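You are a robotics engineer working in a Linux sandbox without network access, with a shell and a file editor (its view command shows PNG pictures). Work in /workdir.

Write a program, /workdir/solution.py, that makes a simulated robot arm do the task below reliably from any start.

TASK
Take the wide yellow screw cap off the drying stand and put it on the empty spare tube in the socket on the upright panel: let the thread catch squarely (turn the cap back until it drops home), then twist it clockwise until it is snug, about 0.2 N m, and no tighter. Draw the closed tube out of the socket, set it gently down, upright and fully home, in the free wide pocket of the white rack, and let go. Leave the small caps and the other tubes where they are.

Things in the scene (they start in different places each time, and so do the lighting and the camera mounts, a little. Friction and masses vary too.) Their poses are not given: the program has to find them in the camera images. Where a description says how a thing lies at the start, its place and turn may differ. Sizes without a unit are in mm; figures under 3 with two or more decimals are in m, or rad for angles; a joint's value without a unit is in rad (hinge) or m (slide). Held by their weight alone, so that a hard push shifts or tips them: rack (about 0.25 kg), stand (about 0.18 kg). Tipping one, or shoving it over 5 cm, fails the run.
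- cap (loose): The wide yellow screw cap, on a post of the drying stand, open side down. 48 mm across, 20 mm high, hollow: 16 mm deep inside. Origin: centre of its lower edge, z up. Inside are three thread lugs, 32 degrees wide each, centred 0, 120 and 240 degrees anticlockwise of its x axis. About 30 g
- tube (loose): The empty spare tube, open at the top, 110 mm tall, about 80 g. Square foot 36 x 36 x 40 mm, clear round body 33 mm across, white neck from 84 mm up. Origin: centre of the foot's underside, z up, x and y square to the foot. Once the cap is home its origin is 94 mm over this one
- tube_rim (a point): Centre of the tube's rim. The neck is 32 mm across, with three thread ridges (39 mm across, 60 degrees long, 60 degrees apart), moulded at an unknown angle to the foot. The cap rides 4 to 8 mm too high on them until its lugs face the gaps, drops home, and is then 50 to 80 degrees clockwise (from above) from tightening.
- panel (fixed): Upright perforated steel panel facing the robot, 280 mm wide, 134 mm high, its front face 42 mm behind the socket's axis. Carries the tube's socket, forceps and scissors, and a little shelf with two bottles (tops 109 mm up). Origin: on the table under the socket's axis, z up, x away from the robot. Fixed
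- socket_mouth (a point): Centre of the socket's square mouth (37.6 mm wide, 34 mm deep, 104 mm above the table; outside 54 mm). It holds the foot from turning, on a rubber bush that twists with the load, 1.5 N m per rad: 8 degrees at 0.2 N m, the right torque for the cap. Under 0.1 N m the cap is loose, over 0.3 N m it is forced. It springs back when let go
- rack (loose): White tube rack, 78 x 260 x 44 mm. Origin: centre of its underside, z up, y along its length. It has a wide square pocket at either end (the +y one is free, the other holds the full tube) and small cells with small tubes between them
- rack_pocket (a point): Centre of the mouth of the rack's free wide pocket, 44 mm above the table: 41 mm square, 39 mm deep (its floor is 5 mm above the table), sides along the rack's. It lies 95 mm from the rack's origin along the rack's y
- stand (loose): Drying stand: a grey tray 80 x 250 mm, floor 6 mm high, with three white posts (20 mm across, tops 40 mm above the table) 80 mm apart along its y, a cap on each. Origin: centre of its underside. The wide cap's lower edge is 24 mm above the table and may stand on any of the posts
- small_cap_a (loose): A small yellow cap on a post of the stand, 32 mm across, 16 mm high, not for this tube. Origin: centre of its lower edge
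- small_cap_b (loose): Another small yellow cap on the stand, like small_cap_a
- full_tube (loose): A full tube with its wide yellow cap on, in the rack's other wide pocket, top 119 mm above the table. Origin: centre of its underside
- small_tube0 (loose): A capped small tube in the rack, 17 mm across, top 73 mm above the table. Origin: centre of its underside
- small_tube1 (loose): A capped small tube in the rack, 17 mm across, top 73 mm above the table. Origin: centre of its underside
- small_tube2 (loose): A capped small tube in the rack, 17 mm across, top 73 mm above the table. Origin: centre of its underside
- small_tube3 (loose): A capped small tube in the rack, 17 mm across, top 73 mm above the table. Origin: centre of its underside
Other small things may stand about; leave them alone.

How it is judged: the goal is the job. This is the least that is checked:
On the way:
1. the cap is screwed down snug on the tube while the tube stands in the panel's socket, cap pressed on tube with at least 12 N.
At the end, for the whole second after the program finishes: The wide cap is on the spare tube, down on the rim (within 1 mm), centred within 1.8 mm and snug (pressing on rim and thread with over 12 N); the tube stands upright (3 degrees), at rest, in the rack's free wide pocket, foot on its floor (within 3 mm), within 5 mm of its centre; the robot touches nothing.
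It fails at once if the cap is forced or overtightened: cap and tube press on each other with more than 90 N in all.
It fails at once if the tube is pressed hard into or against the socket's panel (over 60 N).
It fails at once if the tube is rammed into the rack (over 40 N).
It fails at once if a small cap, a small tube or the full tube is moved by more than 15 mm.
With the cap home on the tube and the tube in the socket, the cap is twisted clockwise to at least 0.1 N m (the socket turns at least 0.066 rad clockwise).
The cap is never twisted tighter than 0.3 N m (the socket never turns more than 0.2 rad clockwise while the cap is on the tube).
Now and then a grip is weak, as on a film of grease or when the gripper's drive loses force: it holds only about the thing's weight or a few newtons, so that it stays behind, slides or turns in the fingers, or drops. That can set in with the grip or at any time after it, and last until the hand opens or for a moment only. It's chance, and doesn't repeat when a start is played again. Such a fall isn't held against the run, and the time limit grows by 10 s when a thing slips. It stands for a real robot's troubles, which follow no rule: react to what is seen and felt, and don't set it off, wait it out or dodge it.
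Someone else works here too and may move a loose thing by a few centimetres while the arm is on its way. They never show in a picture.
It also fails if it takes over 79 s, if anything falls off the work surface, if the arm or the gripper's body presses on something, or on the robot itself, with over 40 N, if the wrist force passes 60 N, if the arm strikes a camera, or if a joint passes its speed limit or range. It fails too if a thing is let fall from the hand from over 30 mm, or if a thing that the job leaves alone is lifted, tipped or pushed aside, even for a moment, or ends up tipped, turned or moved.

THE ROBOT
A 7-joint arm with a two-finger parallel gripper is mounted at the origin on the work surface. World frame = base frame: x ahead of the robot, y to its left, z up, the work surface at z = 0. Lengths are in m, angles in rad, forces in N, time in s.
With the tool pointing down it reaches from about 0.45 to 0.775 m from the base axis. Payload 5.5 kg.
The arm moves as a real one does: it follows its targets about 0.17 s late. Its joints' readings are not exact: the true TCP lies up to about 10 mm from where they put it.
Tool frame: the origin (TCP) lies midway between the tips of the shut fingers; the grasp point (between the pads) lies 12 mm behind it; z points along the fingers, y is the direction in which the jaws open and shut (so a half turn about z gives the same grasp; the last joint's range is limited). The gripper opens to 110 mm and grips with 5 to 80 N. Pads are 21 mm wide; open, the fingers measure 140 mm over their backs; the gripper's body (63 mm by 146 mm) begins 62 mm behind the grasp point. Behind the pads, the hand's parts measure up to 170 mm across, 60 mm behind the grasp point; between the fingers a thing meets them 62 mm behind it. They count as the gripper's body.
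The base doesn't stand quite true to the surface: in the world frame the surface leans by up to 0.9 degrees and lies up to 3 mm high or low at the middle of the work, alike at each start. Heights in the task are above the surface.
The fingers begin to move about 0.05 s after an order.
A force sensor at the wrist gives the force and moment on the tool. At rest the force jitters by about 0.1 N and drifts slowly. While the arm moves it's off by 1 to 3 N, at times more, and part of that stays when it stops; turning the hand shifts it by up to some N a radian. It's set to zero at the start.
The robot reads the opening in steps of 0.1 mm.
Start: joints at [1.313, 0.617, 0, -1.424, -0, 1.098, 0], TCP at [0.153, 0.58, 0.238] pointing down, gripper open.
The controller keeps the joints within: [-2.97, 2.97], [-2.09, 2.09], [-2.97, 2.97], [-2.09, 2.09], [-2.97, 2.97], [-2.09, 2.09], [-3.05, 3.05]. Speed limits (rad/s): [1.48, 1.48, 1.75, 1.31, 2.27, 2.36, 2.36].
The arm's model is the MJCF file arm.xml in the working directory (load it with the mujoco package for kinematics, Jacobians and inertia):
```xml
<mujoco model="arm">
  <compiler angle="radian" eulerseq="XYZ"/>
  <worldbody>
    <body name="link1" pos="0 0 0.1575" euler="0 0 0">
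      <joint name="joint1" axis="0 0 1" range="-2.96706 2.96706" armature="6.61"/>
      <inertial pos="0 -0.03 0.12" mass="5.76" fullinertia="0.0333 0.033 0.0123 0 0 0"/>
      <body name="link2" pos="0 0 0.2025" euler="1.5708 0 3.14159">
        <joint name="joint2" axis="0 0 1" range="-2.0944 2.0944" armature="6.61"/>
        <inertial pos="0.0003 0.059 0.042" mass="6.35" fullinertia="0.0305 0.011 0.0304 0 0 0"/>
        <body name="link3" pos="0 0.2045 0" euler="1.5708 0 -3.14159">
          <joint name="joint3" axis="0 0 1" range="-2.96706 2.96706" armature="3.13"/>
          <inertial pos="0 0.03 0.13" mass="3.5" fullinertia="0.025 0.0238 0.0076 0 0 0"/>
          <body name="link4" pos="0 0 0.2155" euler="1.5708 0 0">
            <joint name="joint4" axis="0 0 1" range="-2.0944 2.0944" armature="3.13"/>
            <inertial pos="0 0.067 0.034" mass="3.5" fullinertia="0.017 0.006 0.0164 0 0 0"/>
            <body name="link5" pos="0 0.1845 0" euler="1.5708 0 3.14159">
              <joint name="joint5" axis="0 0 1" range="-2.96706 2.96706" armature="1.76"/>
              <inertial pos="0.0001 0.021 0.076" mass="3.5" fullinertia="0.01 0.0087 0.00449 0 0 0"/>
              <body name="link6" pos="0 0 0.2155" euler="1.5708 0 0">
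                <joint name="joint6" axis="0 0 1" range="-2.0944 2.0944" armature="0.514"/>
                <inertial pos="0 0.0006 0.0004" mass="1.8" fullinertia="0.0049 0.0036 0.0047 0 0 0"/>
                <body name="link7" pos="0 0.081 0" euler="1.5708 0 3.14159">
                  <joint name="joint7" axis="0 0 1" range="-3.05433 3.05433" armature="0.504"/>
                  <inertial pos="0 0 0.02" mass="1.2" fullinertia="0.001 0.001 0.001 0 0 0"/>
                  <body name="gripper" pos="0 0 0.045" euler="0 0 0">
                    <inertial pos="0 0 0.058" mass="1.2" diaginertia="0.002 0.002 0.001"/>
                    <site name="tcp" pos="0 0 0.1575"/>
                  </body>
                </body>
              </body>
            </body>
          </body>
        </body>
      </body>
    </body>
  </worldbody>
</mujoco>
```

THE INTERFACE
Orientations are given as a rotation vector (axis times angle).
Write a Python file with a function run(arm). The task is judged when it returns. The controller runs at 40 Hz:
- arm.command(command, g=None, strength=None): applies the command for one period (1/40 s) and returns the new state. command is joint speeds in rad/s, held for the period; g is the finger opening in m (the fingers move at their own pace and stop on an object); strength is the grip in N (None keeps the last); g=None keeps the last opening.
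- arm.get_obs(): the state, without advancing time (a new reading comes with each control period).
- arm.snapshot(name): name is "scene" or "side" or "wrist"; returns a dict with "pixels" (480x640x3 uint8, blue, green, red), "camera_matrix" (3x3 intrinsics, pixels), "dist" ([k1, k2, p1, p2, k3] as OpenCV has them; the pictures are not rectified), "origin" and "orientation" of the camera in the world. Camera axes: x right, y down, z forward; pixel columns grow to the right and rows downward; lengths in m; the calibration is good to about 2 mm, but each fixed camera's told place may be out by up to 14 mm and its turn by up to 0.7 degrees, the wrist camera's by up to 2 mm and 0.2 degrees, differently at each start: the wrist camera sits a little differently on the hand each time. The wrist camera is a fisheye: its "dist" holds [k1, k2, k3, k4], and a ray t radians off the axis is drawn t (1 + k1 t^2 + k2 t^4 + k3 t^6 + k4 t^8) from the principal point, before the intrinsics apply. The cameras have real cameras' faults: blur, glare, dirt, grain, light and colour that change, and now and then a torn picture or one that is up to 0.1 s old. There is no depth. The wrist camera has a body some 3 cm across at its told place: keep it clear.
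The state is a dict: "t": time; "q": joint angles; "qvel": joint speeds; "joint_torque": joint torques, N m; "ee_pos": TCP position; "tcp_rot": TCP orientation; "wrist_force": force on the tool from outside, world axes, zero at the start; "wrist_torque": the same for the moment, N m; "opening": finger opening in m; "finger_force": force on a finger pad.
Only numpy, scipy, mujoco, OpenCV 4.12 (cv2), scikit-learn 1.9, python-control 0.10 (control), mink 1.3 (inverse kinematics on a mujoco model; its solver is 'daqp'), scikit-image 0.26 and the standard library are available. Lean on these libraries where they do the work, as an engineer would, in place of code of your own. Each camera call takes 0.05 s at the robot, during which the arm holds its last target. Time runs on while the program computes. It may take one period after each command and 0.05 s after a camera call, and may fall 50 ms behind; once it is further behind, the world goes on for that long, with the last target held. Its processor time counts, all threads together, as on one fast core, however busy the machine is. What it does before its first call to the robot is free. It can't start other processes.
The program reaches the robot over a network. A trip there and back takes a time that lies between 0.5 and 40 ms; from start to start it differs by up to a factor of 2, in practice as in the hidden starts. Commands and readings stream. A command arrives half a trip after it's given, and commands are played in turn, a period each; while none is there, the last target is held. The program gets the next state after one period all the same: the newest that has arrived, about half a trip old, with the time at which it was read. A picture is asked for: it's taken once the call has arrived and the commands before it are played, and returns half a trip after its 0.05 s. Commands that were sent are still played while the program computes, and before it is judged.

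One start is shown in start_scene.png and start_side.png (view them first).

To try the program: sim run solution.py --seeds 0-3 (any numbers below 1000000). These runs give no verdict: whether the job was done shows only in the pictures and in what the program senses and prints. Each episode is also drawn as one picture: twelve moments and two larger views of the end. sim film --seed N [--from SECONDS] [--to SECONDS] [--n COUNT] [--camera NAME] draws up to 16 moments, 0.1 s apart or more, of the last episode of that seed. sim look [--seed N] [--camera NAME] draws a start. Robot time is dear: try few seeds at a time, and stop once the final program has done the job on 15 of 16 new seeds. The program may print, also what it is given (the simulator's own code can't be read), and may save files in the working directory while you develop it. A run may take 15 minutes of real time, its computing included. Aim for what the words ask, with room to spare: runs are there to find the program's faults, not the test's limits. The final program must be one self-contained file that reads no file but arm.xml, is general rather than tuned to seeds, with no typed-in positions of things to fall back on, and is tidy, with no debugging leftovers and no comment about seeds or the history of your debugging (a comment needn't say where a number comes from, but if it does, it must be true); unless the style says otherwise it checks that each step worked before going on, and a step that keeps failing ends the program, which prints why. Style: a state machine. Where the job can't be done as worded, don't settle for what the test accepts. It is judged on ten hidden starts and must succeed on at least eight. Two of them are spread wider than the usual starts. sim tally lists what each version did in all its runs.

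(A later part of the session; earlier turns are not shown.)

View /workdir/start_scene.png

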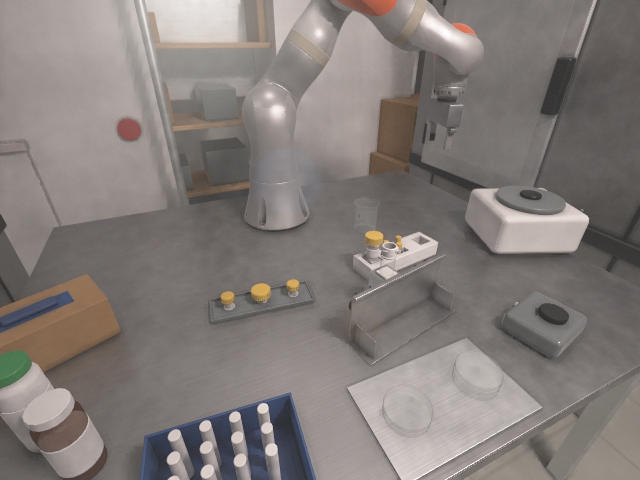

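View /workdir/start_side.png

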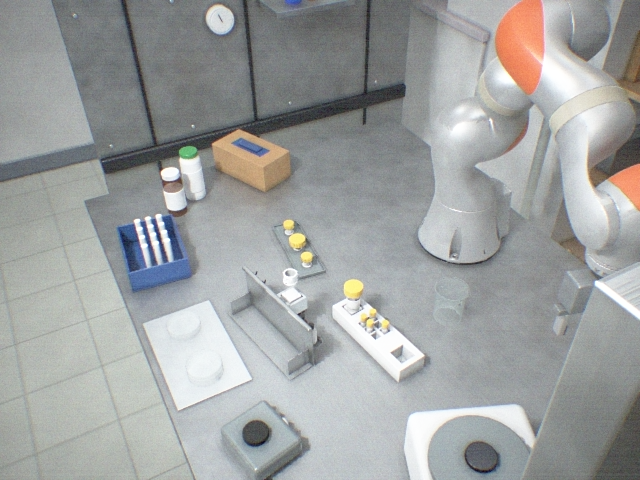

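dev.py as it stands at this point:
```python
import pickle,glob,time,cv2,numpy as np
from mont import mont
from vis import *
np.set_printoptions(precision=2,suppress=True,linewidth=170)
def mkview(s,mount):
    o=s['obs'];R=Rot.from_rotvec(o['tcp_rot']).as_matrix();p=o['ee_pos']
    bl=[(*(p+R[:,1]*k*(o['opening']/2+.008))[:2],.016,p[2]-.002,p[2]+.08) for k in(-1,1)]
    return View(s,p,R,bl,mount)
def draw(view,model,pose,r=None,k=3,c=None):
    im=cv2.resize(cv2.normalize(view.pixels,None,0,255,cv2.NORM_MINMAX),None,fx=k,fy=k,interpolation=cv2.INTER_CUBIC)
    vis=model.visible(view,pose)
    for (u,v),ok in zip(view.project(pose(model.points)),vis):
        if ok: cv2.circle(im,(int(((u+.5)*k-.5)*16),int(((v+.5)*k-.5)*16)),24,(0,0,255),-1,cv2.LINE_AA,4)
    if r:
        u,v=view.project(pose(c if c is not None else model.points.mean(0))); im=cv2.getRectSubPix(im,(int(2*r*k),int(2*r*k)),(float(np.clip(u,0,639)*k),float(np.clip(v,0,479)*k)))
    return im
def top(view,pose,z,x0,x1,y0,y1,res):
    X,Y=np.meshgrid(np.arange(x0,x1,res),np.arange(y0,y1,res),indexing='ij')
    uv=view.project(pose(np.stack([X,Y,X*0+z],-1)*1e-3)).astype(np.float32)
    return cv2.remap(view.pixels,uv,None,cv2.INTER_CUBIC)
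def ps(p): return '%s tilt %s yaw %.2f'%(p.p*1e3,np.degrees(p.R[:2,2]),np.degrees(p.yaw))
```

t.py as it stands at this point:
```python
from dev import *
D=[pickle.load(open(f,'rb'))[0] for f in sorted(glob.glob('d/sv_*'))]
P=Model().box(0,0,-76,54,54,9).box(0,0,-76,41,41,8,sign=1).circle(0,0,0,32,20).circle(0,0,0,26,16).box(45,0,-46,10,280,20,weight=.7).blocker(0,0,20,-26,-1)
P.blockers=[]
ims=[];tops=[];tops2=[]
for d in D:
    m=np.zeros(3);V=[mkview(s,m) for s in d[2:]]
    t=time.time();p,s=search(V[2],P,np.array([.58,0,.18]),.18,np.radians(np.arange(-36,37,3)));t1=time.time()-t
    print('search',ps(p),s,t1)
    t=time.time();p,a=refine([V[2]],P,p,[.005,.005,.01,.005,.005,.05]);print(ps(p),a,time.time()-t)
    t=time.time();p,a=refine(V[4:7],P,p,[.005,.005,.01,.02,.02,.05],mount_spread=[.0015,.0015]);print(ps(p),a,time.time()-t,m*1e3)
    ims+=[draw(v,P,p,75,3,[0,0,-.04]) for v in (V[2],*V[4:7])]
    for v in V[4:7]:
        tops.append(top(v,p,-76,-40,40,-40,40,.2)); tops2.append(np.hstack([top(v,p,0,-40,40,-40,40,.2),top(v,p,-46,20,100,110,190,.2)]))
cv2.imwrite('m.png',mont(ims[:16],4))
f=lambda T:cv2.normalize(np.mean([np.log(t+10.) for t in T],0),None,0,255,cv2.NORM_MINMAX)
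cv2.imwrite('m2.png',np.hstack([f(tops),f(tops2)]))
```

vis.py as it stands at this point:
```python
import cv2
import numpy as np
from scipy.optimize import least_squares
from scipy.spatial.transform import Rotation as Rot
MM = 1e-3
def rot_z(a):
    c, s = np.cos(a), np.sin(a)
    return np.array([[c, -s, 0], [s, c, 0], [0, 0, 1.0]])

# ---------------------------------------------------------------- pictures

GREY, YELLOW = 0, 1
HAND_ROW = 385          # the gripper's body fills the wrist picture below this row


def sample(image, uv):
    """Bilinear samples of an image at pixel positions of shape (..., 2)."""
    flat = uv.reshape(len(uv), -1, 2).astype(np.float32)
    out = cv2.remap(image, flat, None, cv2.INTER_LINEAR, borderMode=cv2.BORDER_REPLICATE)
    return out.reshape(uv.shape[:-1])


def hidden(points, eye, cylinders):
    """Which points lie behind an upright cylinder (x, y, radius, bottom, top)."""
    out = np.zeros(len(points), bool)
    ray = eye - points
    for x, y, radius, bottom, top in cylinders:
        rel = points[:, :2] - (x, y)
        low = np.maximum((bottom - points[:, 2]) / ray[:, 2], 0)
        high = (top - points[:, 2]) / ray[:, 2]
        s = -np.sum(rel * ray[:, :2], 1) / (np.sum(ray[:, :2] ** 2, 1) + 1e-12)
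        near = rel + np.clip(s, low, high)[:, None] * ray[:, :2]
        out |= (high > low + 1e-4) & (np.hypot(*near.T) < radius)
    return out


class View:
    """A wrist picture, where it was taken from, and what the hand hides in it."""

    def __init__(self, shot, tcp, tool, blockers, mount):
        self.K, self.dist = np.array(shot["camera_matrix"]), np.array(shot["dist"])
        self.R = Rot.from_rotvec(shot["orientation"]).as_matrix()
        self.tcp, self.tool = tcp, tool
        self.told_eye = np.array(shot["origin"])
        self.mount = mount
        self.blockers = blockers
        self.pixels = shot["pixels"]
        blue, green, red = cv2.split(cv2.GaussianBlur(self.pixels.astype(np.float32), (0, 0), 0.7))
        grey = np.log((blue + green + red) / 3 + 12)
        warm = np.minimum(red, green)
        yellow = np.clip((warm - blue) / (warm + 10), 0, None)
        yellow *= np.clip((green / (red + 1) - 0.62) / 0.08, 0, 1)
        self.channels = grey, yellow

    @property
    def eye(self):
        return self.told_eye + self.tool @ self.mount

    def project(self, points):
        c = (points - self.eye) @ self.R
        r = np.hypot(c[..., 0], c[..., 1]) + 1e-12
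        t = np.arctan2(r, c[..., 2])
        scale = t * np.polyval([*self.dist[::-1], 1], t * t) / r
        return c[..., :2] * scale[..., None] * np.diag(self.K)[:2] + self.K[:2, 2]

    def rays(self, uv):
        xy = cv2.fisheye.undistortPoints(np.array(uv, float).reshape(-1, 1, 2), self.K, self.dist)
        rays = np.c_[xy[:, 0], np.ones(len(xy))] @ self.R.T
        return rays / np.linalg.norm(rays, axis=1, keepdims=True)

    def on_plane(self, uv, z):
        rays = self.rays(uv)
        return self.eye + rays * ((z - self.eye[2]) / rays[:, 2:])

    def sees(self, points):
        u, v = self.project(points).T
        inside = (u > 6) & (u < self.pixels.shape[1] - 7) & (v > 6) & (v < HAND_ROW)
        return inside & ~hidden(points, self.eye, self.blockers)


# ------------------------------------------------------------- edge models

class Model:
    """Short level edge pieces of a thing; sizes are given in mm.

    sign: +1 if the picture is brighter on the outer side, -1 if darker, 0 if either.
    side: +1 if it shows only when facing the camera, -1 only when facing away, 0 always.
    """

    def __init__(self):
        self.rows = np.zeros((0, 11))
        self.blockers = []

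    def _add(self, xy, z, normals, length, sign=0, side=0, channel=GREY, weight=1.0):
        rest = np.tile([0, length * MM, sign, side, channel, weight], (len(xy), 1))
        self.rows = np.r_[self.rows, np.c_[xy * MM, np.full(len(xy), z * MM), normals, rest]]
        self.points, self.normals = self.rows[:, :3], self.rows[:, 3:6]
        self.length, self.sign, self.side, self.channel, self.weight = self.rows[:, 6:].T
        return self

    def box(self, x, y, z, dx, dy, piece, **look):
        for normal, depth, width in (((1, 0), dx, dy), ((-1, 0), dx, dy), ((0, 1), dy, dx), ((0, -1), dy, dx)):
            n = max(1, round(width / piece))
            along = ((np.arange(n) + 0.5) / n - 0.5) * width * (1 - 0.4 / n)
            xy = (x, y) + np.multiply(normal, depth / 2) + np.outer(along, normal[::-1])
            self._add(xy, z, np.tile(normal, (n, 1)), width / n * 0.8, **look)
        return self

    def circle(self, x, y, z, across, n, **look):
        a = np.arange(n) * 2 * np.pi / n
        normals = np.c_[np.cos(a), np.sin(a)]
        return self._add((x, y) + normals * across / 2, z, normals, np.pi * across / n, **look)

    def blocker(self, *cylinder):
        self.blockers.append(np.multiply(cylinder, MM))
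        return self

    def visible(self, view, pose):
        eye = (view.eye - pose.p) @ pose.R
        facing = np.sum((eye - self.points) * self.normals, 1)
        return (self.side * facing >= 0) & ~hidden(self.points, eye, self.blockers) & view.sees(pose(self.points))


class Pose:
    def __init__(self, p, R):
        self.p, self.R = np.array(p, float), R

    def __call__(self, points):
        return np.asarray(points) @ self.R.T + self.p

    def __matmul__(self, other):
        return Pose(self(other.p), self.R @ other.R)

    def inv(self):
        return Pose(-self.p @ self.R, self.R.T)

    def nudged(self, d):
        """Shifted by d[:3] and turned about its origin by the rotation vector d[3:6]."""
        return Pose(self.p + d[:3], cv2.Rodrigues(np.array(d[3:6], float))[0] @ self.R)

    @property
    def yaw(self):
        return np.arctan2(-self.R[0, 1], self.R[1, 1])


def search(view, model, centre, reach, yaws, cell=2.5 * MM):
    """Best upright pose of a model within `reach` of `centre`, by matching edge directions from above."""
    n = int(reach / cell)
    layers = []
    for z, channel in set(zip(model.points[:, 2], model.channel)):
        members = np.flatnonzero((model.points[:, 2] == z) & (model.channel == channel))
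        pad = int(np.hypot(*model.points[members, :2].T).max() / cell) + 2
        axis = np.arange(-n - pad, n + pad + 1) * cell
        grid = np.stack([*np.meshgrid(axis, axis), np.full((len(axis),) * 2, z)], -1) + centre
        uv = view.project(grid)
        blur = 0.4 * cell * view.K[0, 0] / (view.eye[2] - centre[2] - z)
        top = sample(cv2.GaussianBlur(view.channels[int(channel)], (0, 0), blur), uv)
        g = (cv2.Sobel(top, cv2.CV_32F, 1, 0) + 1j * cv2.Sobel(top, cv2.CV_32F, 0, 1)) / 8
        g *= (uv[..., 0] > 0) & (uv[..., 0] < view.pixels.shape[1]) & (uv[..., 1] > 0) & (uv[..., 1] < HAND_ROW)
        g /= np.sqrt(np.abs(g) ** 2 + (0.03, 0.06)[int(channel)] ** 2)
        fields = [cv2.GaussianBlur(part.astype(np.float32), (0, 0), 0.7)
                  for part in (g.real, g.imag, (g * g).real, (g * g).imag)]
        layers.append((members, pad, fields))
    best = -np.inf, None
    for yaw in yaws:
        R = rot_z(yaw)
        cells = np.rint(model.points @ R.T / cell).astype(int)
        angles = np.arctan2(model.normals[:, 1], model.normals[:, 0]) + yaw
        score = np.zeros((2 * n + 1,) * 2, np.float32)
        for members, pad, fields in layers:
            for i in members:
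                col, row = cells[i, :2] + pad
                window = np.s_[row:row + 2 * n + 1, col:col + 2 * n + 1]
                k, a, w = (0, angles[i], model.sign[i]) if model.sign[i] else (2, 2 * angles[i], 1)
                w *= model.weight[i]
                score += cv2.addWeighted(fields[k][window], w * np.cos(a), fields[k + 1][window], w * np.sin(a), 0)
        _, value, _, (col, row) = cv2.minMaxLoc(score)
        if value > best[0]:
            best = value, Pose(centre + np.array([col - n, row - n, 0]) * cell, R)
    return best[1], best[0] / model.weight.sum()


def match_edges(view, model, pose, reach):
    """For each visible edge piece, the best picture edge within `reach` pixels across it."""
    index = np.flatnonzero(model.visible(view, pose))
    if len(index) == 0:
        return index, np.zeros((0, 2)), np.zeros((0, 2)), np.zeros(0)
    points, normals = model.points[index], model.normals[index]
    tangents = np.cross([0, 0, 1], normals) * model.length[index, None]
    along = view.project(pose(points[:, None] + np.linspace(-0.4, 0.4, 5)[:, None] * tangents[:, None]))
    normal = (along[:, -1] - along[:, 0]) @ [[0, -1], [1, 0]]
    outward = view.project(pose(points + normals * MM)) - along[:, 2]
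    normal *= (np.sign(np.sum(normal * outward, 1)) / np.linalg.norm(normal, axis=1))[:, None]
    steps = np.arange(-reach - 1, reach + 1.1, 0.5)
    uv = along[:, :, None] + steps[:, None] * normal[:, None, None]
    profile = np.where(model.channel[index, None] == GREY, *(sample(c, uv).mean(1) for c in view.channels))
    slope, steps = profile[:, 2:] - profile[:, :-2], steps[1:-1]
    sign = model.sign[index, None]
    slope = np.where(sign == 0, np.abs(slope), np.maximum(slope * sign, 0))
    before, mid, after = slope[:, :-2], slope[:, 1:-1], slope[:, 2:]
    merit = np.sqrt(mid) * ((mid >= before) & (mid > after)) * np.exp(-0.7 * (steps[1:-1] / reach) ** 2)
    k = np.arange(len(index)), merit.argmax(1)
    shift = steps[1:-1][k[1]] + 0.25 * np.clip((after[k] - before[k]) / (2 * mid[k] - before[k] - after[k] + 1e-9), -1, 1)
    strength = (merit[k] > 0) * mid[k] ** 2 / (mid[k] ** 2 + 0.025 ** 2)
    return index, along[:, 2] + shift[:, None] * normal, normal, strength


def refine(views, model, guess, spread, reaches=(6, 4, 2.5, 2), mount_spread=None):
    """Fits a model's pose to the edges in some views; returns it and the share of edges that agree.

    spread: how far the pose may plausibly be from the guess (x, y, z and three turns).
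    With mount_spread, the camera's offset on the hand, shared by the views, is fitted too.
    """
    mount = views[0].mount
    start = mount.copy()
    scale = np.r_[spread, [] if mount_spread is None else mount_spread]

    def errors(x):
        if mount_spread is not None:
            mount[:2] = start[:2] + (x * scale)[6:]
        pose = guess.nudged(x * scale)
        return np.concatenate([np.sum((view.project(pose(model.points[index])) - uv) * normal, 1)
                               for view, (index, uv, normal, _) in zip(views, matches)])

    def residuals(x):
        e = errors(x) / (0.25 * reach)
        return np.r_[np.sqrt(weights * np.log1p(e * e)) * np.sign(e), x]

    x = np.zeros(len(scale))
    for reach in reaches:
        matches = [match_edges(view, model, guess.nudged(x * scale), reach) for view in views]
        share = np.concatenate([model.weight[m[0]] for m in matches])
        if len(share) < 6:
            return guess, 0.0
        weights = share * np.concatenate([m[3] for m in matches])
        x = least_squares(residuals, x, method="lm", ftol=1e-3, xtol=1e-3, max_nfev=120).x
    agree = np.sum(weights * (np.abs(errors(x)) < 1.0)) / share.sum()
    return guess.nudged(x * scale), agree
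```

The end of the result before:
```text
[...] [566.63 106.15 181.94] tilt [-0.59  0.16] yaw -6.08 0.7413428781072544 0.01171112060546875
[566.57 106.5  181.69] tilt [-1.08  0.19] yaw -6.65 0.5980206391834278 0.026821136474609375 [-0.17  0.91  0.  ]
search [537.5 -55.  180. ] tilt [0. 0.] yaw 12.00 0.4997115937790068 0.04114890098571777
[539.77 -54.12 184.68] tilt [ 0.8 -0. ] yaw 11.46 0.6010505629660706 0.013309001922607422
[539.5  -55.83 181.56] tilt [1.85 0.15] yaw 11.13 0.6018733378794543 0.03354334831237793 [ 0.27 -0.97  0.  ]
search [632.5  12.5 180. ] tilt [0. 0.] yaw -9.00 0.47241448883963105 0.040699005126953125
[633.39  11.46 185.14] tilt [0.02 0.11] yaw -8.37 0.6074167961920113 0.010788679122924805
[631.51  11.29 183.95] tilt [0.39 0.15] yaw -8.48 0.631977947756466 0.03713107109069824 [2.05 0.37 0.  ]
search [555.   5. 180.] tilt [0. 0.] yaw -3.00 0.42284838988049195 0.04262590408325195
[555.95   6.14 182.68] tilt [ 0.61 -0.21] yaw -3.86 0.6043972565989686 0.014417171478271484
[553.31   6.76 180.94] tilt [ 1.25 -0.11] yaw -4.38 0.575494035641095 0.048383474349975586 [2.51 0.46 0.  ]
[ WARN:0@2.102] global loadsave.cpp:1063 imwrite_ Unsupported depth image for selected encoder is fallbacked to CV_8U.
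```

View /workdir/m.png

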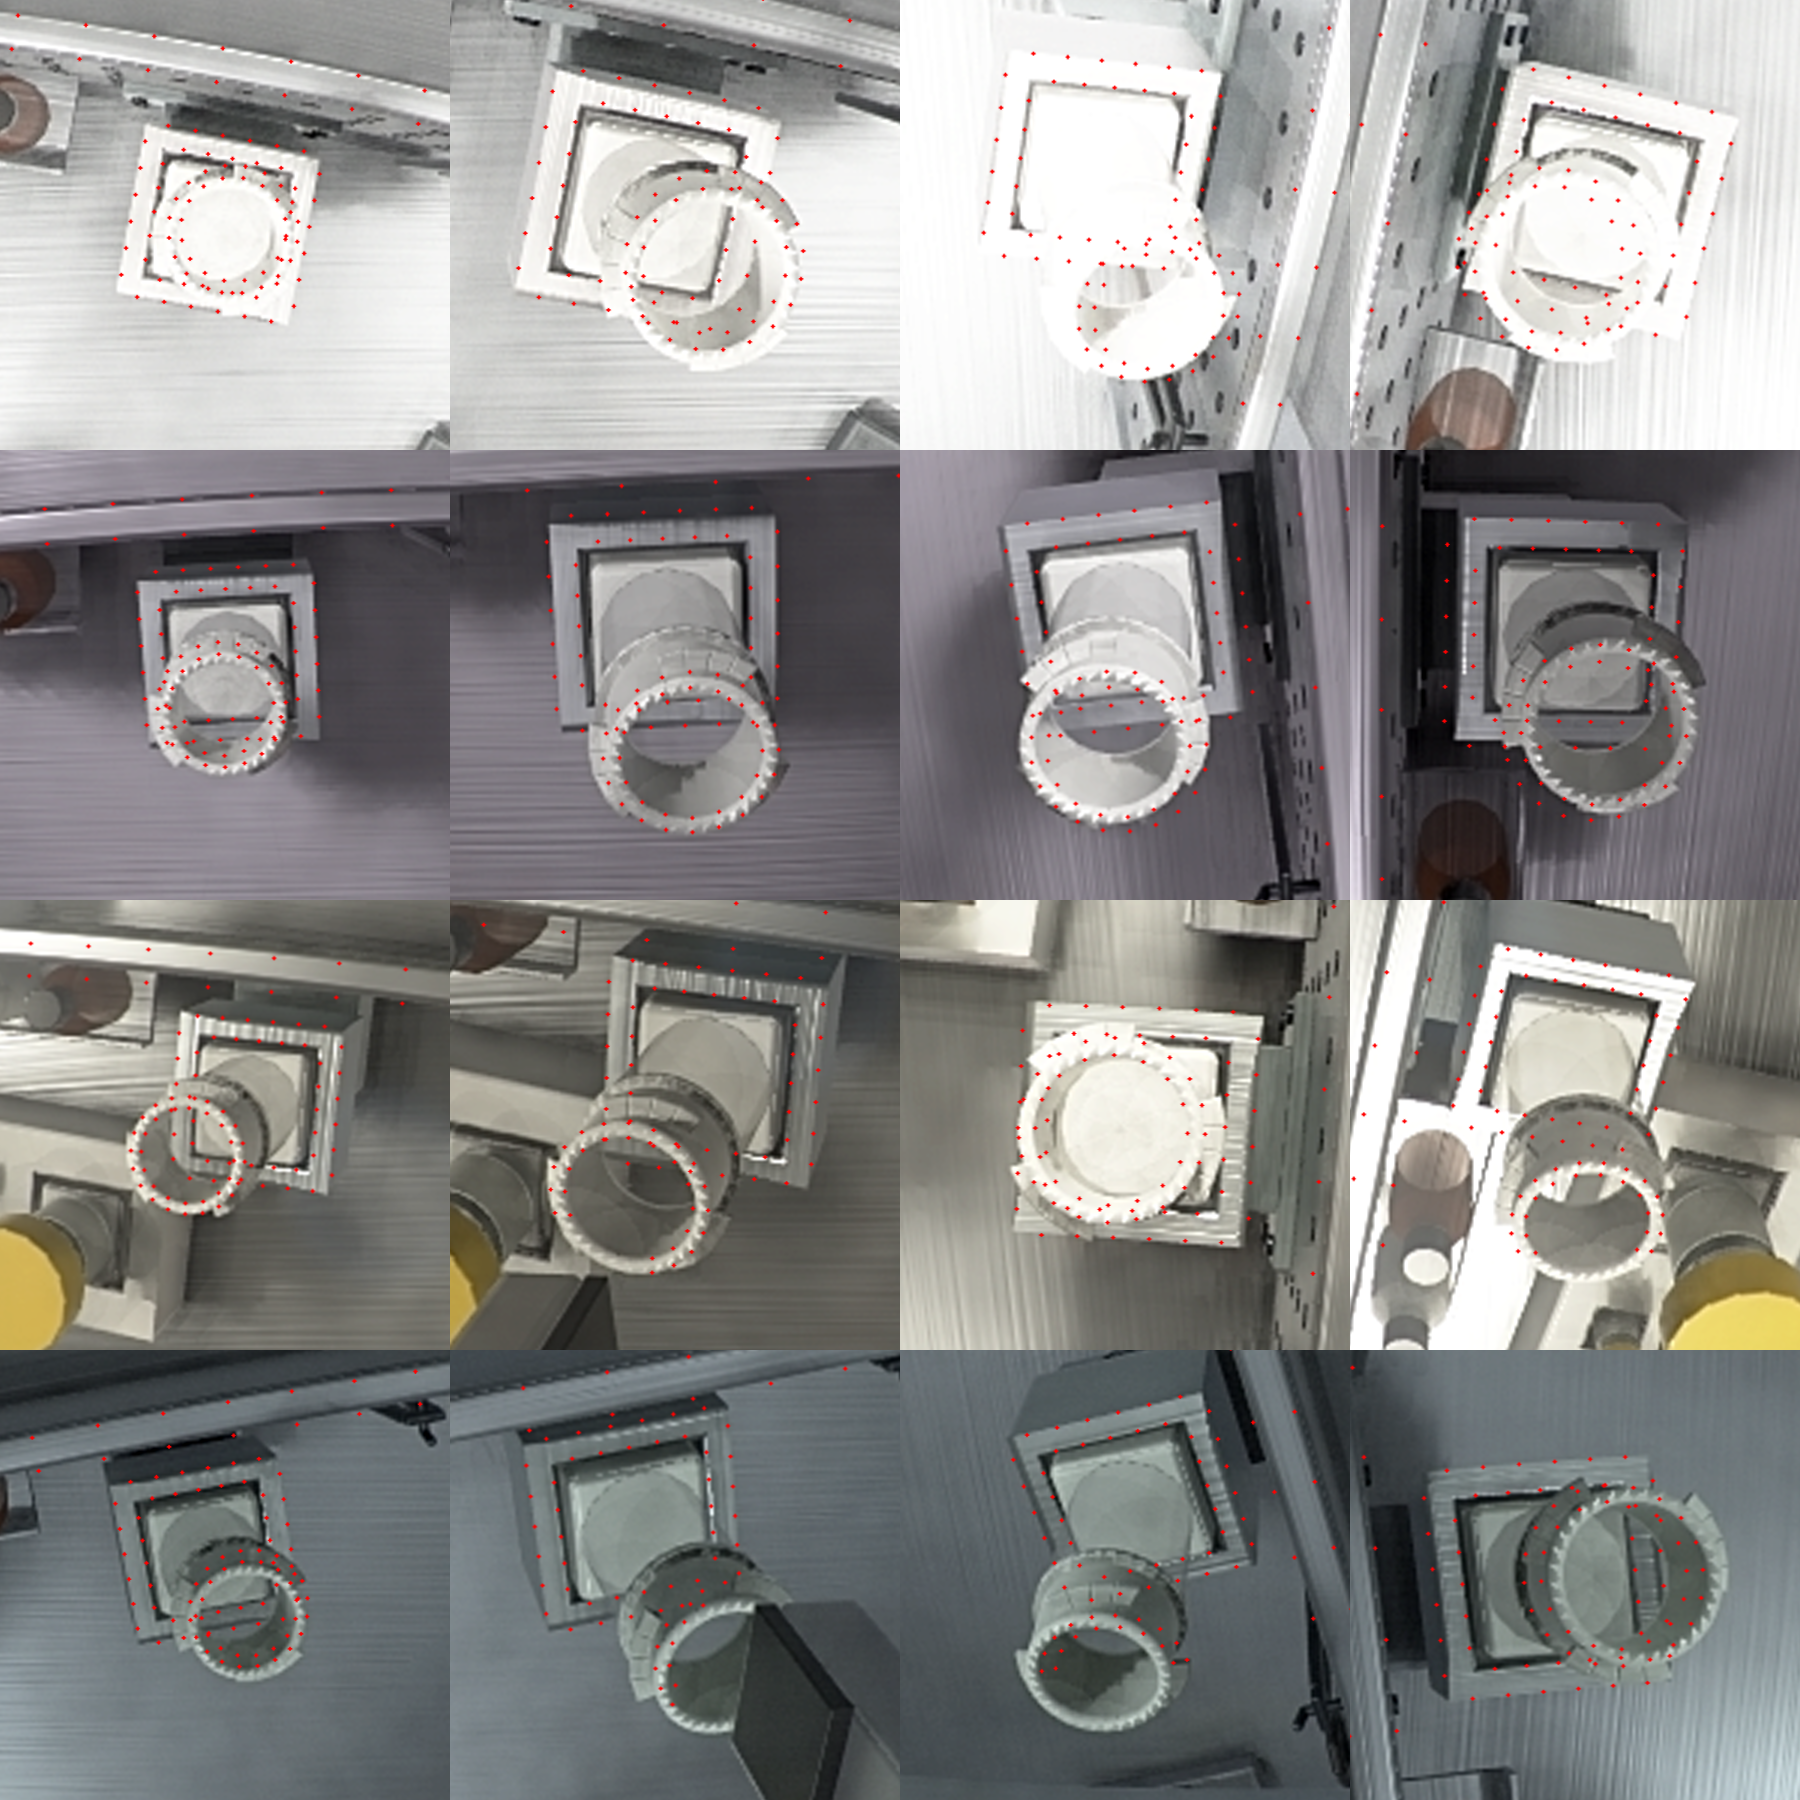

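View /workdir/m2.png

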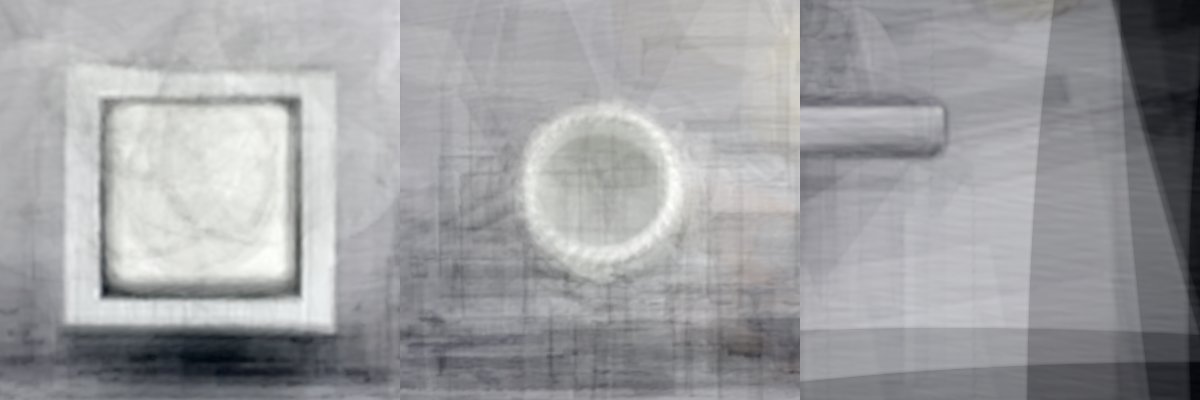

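```bash
cd /workdir; cat > t.py <<'E'
from dev import *
D=[pickle.load(open(f,'rb'))[0] for f in sorted(glob.glob('d/sv_*'))]
P=Model().box(0,0,-76,54,54,9).box(0,0,-76,40,40,8,sign=1).circle(0,0,0,32,20).circle(0,0,0,26,16).box(45,0,-46,10,280,20,weight=.7)
S=Model().box(0,0,-76,54,54,9).box(0,0,-76,40,40,8,sign=1).blocker(0,0,19,-26,-1)
Rm=Model().circle(0,0,0,32,24,sign=-1).circle(0,0,0,26,20,sign=1)
B=Model().box(45,0,-46,10,280,10)
ims=[];tops=[];tops2=[]
for d in D:
    m=np.zeros(3);V=[mkview(s,m) for s in d[2:]]
    p,s=search(V[2],P,np.array([.58,0,.18]),.18,np.radians(np.arange(-36,37,3)))
    p,a=refine([V[2]],P,p,[.005,.005,.01,.005,.005,.05])
    W=[V[2],*V[4:7]]
    p,a=refine(W,S,Pose(p.p,rot_z(p.yaw)),[.005,.005,.01,.0001,.0001,.05],mount_spread=[.0015,.0015]);print('sock',ps(p),a,m*1e3)
    r,a=refine(W,Rm,p,[.005,.005,.01,.0001,.0001,.0001]);print(' rim',p.inv()(r.p)*1e3,a)
    b,a=refine(W,B,p,[.005,.005,.01,.0001,.0001,.01]);print(' bar',p.inv()(b.p)*1e3,a,np.degrees(b.yaw-p.yaw))
    ims+=[draw(v,Rm,r,75,3,[0,0,-.04]) for v in W]
    for v in V[4:7]:
        tops.append(top(v,p,-76,-40,40,-40,40,.2)); tops2.append(np.hstack([top(v,r,0,-40,40,-40,40,.2),top(v,b,-46,20,100,110,190,.2),top(v,b,-46,20,100,-190,-110,.2)]))
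cv2.imwrite('m.png',mont(ims[:16],4))
f=lambda T:cv2.normalize(np.mean([np.log(t+10.) for t in T],0),None,0,255,cv2.NORM_MINMAX).astype(np.uint8)
cv2.imwrite('m2.png',np.hstack([f(tops),f(tops2)]))
E
python t.py
```

View /workdir/m.png

View /workdir/m2.png

```text
sock [615.87  -8.05 186.52] tilt [-0. -0.] yaw -9.93 0.718333156381066 [0.94 0.57 0.  ]
 rim [-1.69  0.2   0.66] 0.3786008551394003
 bar [ 1.19 -2.25 -0.4 ] 0.7173777405631363 -0.18834338942538445
sock [564.43  14.98 184.92] tilt [-0.  0.] yaw 2.99 0.8761770934008933 [1.83 0.16 0.  ]
 rim [-1.26  0.26 -0.67] 0.7547303192342599
 bar [ 1.01 -0.62 -1.12] 0.7725831709975043 -0.18704768835432173
sock [568.04 106.   182.67] tilt [-0. -0.] yaw -7.68 0.7325393860499335 [0.15 0.93 0.  ]
 rim [-1.48  0.25 -0.08] 0.7570952863101286
 bar [ 1.23  2.49 -0.1 ] 0.7684901536924629 -0.550120396916569
sock [537.06 -55.72 182.42] tilt [-0.  0.] yaw 11.32 0.802652516086297 [ 0.52 -1.1   0.  ]
 rim [-1.69  0.38 -0.57] 0.8630700279427749
 bar [ 1.25 -2.05 -1.79] 0.8037834811040722 -0.011783724251450084
sock [630.92  11.12 183.16] tilt [-0. -0.] yaw -8.50 0.9038548137125263 [1.93 0.19 0.  ]
 rim [-1.96 -0.57  0.06] 0.5956885744284435
 bar [ 0.77 -2.08  0.46] 0.6998107400594058 0.09725542487100033
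sock [554.67   3.39 182.31] tilt [-0. -0.] yaw -3.73 0.7680104964923509 [-0.25 -2.84  0.  ]
 rim [-1.96  0.07 -0.84] 0.4522381560297197
 bar [ 1.12  0.23 -0.39] 0.6441892097046598 -0.2640913247328702
```

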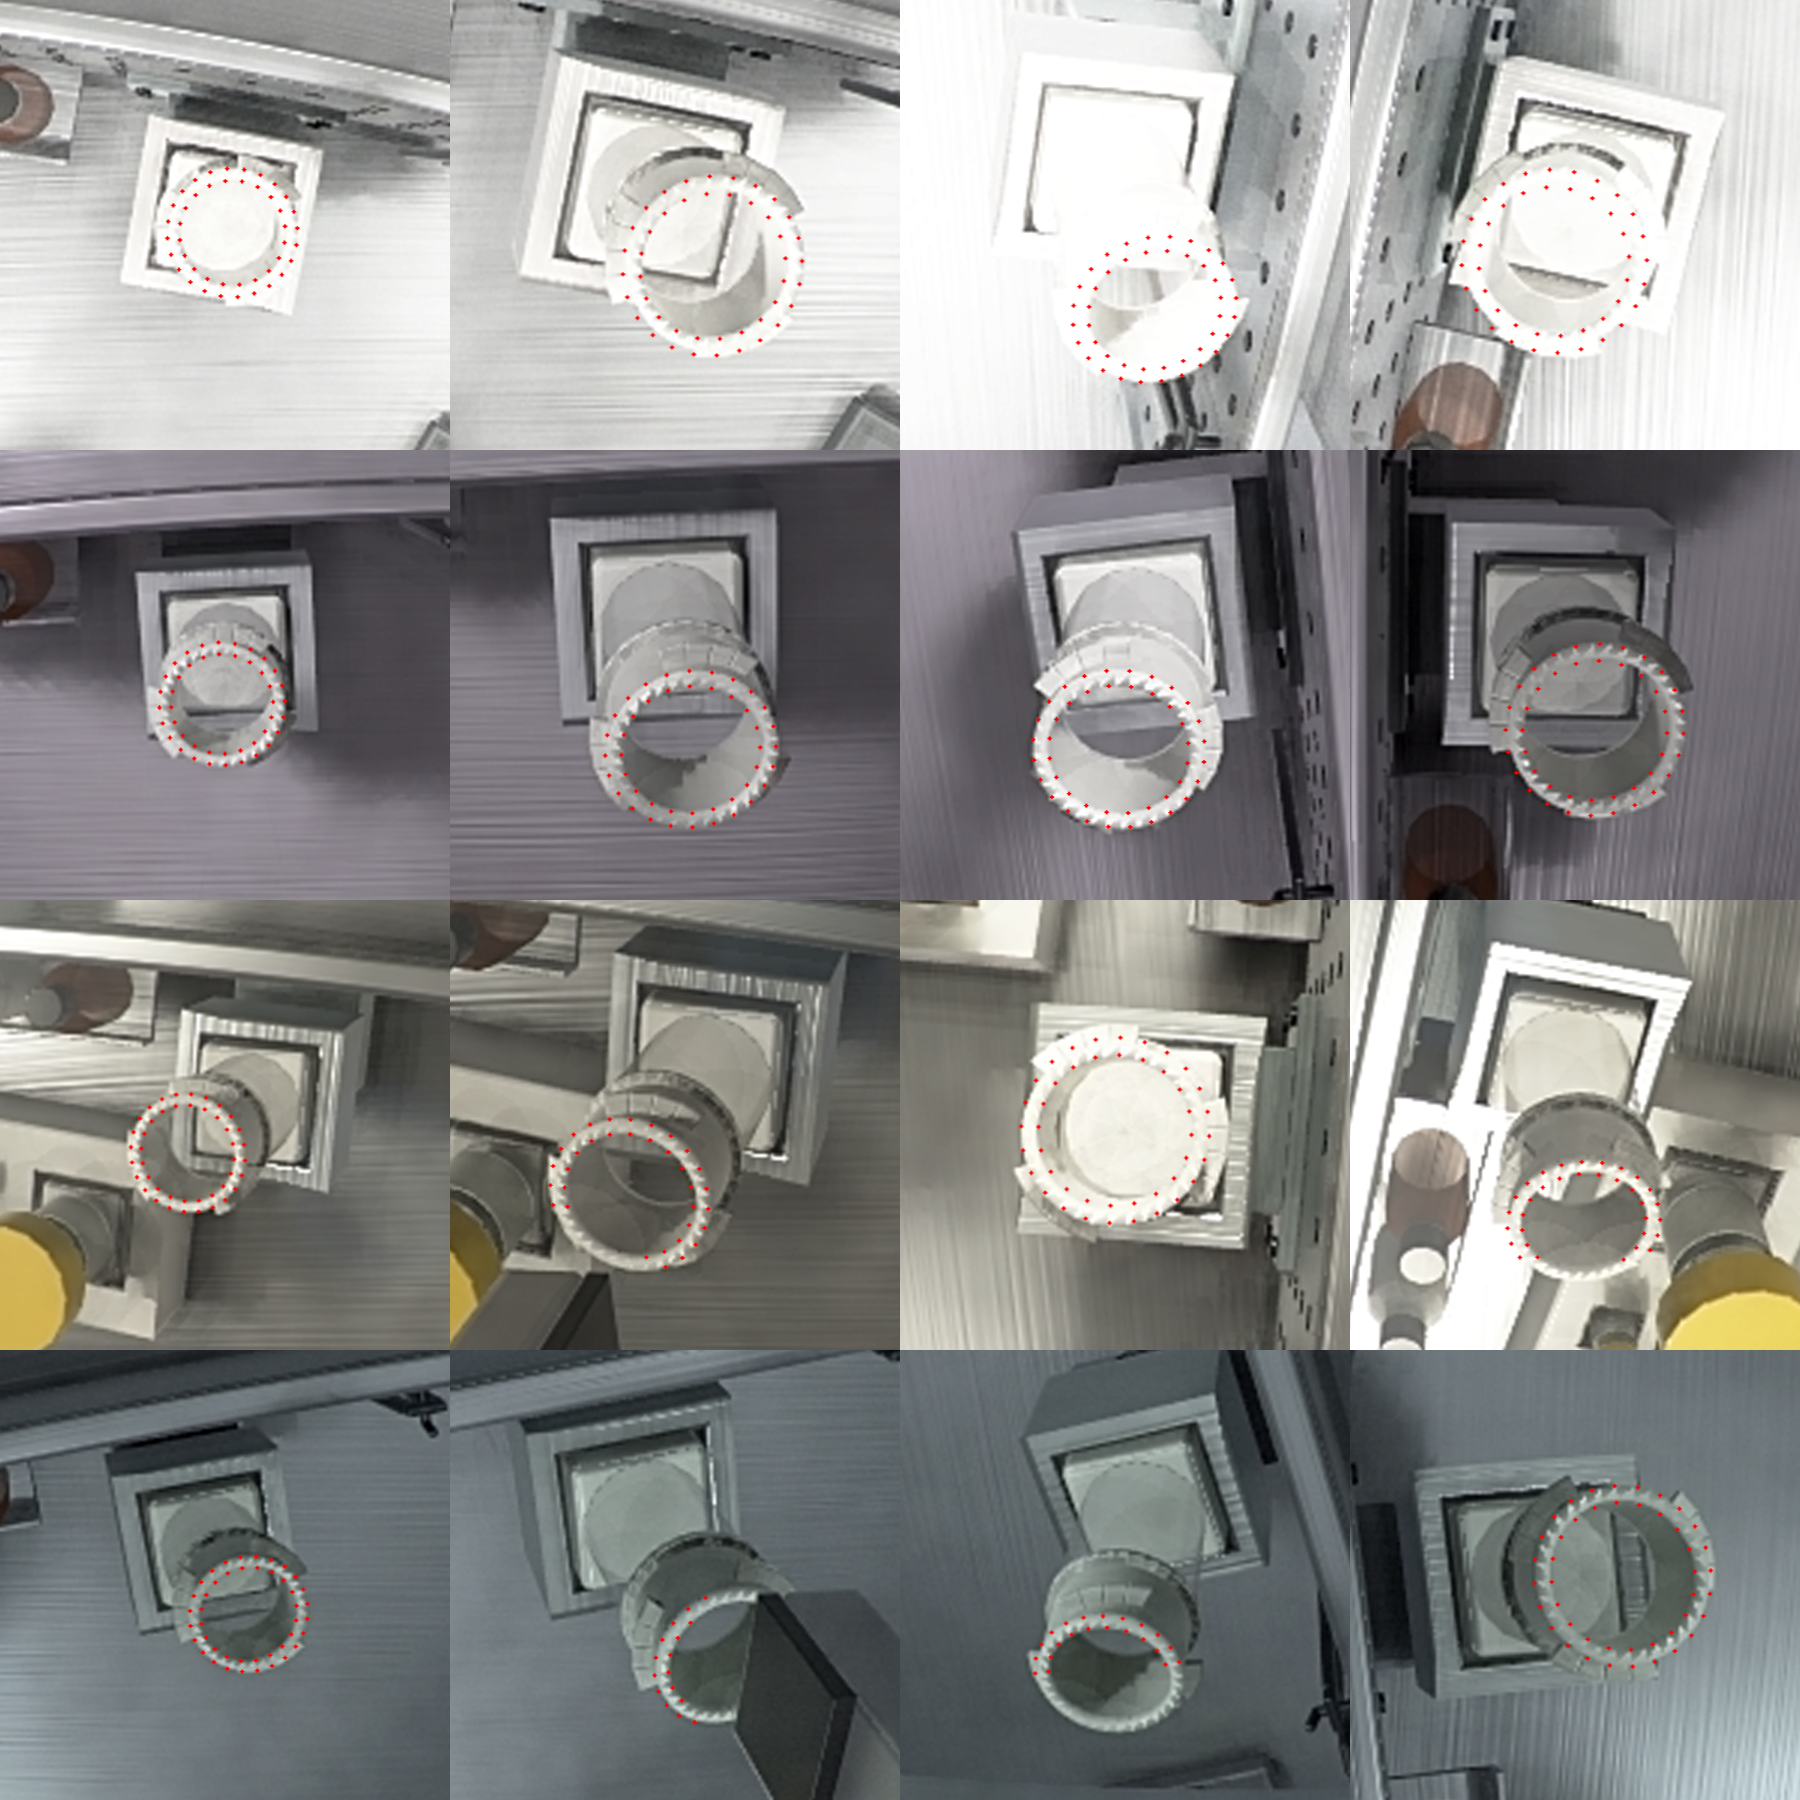

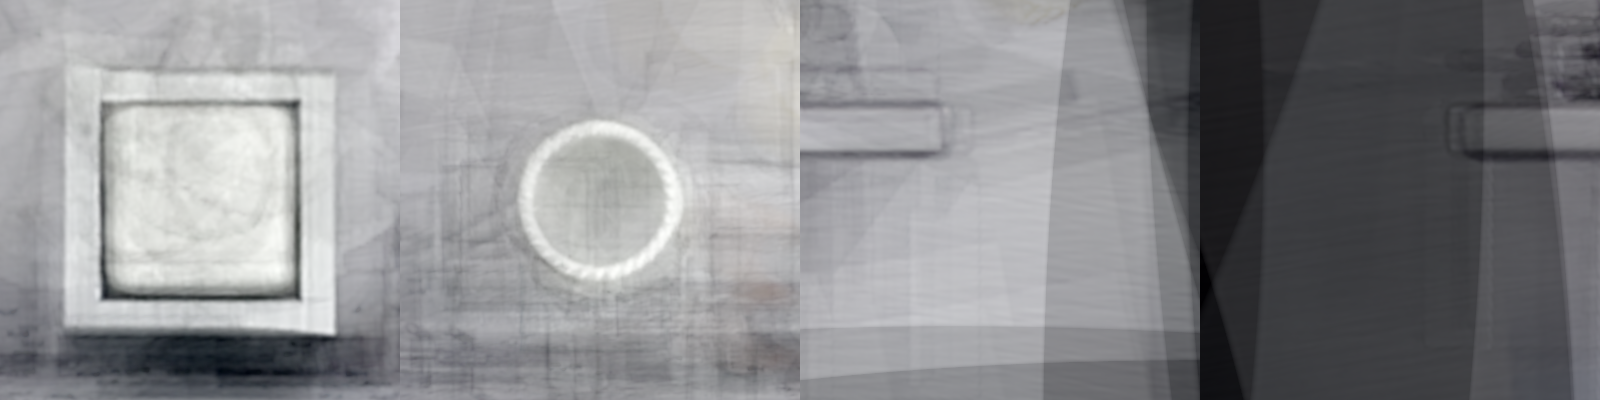

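```bash
cd /workdir; python - <<'E'
s=open('vis.py').read()
s=s.replace("""    before, mid, after = slope[:, :-2], slope[:, 1:-1], slope[:, 2:]
    merit = np.sqrt(mid) * ((mid >= before) & (mid > after)) * np.exp(-0.7 * (steps[1:-1] / reach) ** 2)
    k = np.arange(len(index)), merit.argmax(1)
    shift = steps[1:-1][k[1]] + 0.25""","""    before, mid, after, steps = slope[:, :-2], slope[:, 1:-1], slope[:, 2:], steps[1:-1]

    # The pieces of each level first vote on a common shift; each then takes its edge near that.
    shifts = np.stack(np.meshgrid(steps, steps), -1).reshape(-1, 2)
    shifts = shifts[np.hypot(*shifts.T) <= reach]
    across = normal @ shifts.T
    votes = np.take_along_axis(mid / (mid + 0.05), np.rint(2 * (across + reach)).astype(int), 1)
    votes *= 1 - 0.15 * np.sum(shifts ** 2, 1) / reach ** 2
    expected = np.zeros(len(index))
    for z in set(points[:, 2]):
        level = points[:, 2] == z
        expected[level] = across[level, votes[level].sum(0).argmax()]
    nearness = np.exp(-((steps - expected[:, None]) / max(1.5, reach / 2.5)) ** 2)
    merit = np.sqrt(mid) * ((mid >= before) & (mid > after)) * nearness
    k = np.arange(len(index)), merit.argmax(1)
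    shift = steps[k[1]] + 0.25""")
s=s.replace("np.arange(-reach - 1, reach + 1.1, 0.5)","np.arange(-reach - 1, reach + 1.1, 0.5)")
s=s.replace("""        grey = np.log((blue + green + red) / 3 + 12)
""","""        grey = np.log((blue + green + red) / 3 + 12)
        for colour in (blue, red):      # most of what is in sight is grey
            colour *= np.median((green[:HAND_ROW:8, ::8] + 1) / (colour[:HAND_ROW:8, ::8] + 1))
""")
open('vis.py','w').write(s)
E
cat > t.py <<'E'
from dev import *
D=[pickle.load(open(f,'rb'))[0] for f in sorted(glob.glob('d/sv_*'))]
P=Model().box(0,0,-76,54,54,9).box(0,0,-76,39.6,39.6,8,sign=1).circle(0,0,0,32,20,sign=-1).circle(0,0,0,26,16,sign=1).box(47,0,-46,10,280,20,weight=.5).blocker(0,0,19,-26,-1)
ims=[]
for d in D:
    m=np.zeros(3);V=[mkview(s,m) for s in d[2:]]
    p,s=search(V[2],P,np.array([.58,0,.18]),.18,np.radians(np.arange(-36,37,3)))
    print('s',s)
    p0,a=refine([V[2]],P,p,[.005,.005,.01,.02,.02,.05]);print(ps(p0),a)
    for W in (V[4:7],V[4:6],[V[4],V[6]],V[5:7]):
        m[:]=0;p,a=refine(W,P,p0,[.005,.005,.01,.02,.02,.05],mount_spread=[.0015,.0015]);print('   ',ps(p),round(a,2),m*1e3)
    ims+=[np.uint8(np.clip(V[i].channels[1]*400,0,255)) for i in (1,2,3)]
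cv2.imwrite('m.png',cv2.resize(mont(ims,3),None,fx=.6,fy=.6))
E
python t.py
```

View /workdir/m.png

```text
s 0.3471193413985403
[615.29  -7.4  186.49] tilt [-1.2   0.59] yaw -10.06 0.6247633671387745
    [614.35  -8.03 185.42] tilt [-1.08  0.16] yaw -10.03 0.57 [0.68 0.71 0.  ]
    [614.58  -7.89 185.53] tilt [-0.88  0.13] yaw -10.06 0.57 [0.49 0.72 0.  ]
    [614.24  -8.19 184.3 ] tilt [-1.33  0.24] yaw -10.10 0.59 [0.5  0.52 0.  ]
    [614.22  -8.01 186.37] tilt [-1.13  0.06] yaw -9.64 0.52 [0.97 0.8  0.  ]
s 0.36620109959652547
[565.57  15.32 187.72] tilt [-0.92  0.17] yaw 3.63 0.7904851462704747
    [563.33  15.25 185.75] tilt [-0.94  0.17] yaw 3.44 0.79 [2.42 0.26 0.  ]
    [563.37  15.16 185.8 ] tilt [-0.92  0.23] yaw 3.49 0.79 [2.52 0.16 0.  ]
    [563.43  15.34 185.6 ] tilt [-0.93  0.14] yaw 3.48 0.82 [2.37 0.42 0.  ]
    [563.3   15.33 185.83] tilt [-0.94  0.22] yaw 3.41 0.79 [2.36 0.22 0.  ]
s 0.40675044812654193
[566.51 106.18 181.95] tilt [-1.34  0.41] yaw -8.21 0.828517992796745
    [566.78 105.88 184.06] tilt [-1.15  0.26] yaw -7.89 0.72 [0.56 1.01 0.  ]
    [566.67 106.17 183.82] tilt [-1.39  0.38] yaw -8.20 0.72 [0.36 1.11 0.  ]
    [566.64 106.27 182.59] tilt [-0.99  0.22] yaw -8.19 0.78 [0.17 0.97 0.  ]
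    [566.8  105.93 184.01] tilt [-1.06  0.31] yaw -7.71 0.71 [0.56 0.98 0.  ]
s 0.35506957204718337
[536.2  -53.96 183.03] tilt [-1.4   0.27] yaw 11.53 0.8468488410584263
    [535.62 -55.43 182.68] tilt [-0.95  0.1 ] yaw 11.38 0.78 [ 0.83 -0.94  0.  ]
    [535.78 -55.61 182.7 ] tilt [-0.95  0.11] yaw 11.35 0.83 [ 0.89 -1.17  0.  ]
    [535.48 -55.4  182.16] tilt [-1.31  0.04] yaw 11.42 0.79 [ 0.84 -0.76  0.  ]
    [535.52 -55.3  182.85] tilt [-0.99  0.25] yaw 11.37 0.74 [ 0.74 -0.88  0.  ]
s 0.402206059506065
[630.8   10.89 185.13] tilt [-1.8  -0.31] yaw -8.80 0.7983997917356216
    [628.51  11.01 185.14] tilt [-1.39 -0.07] yaw -8.59 0.67 [2.74 0.11 0.  ]
    [628.77  10.8  184.95] tilt [-1.31 -0.  ] yaw -8.66 0.71 [ 2.85 -0.1   0.  ]
    [628.19  10.72 186.93] tilt [-1.4 -0.5] yaw -8.57 0.66 [2.99 0.29 0.  ]
    [628.57  10.97 184.61] tilt [-1.47 -0.05] yaw -8.59 0.75 [2.53 0.08 0.  ]
s 0.32319888064735813
[487.81 -87.72 176.12] tilt [-0.33  0.89] yaw -17.37 0.19769627475669105
    [487.93 -87.52 174.94] tilt [-2.36  0.84] yaw -17.82 0.17 [-0.78  0.43  0.  ]
    [490.04 -86.55 173.48] tilt [-1.35  1.32] yaw -17.37 0.25 [-2.74 -0.25  0.  ]
    [484.98 -86.5  173.05] tilt [-1.87  1.57] yaw -17.47 0.19 [ 1.47 -0.53  0.  ]
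    [489.06 -87.39 176.3 ] tilt [-1.29  1.35] yaw -16.94 0.2 [0.07 1.65 0.  ]
```

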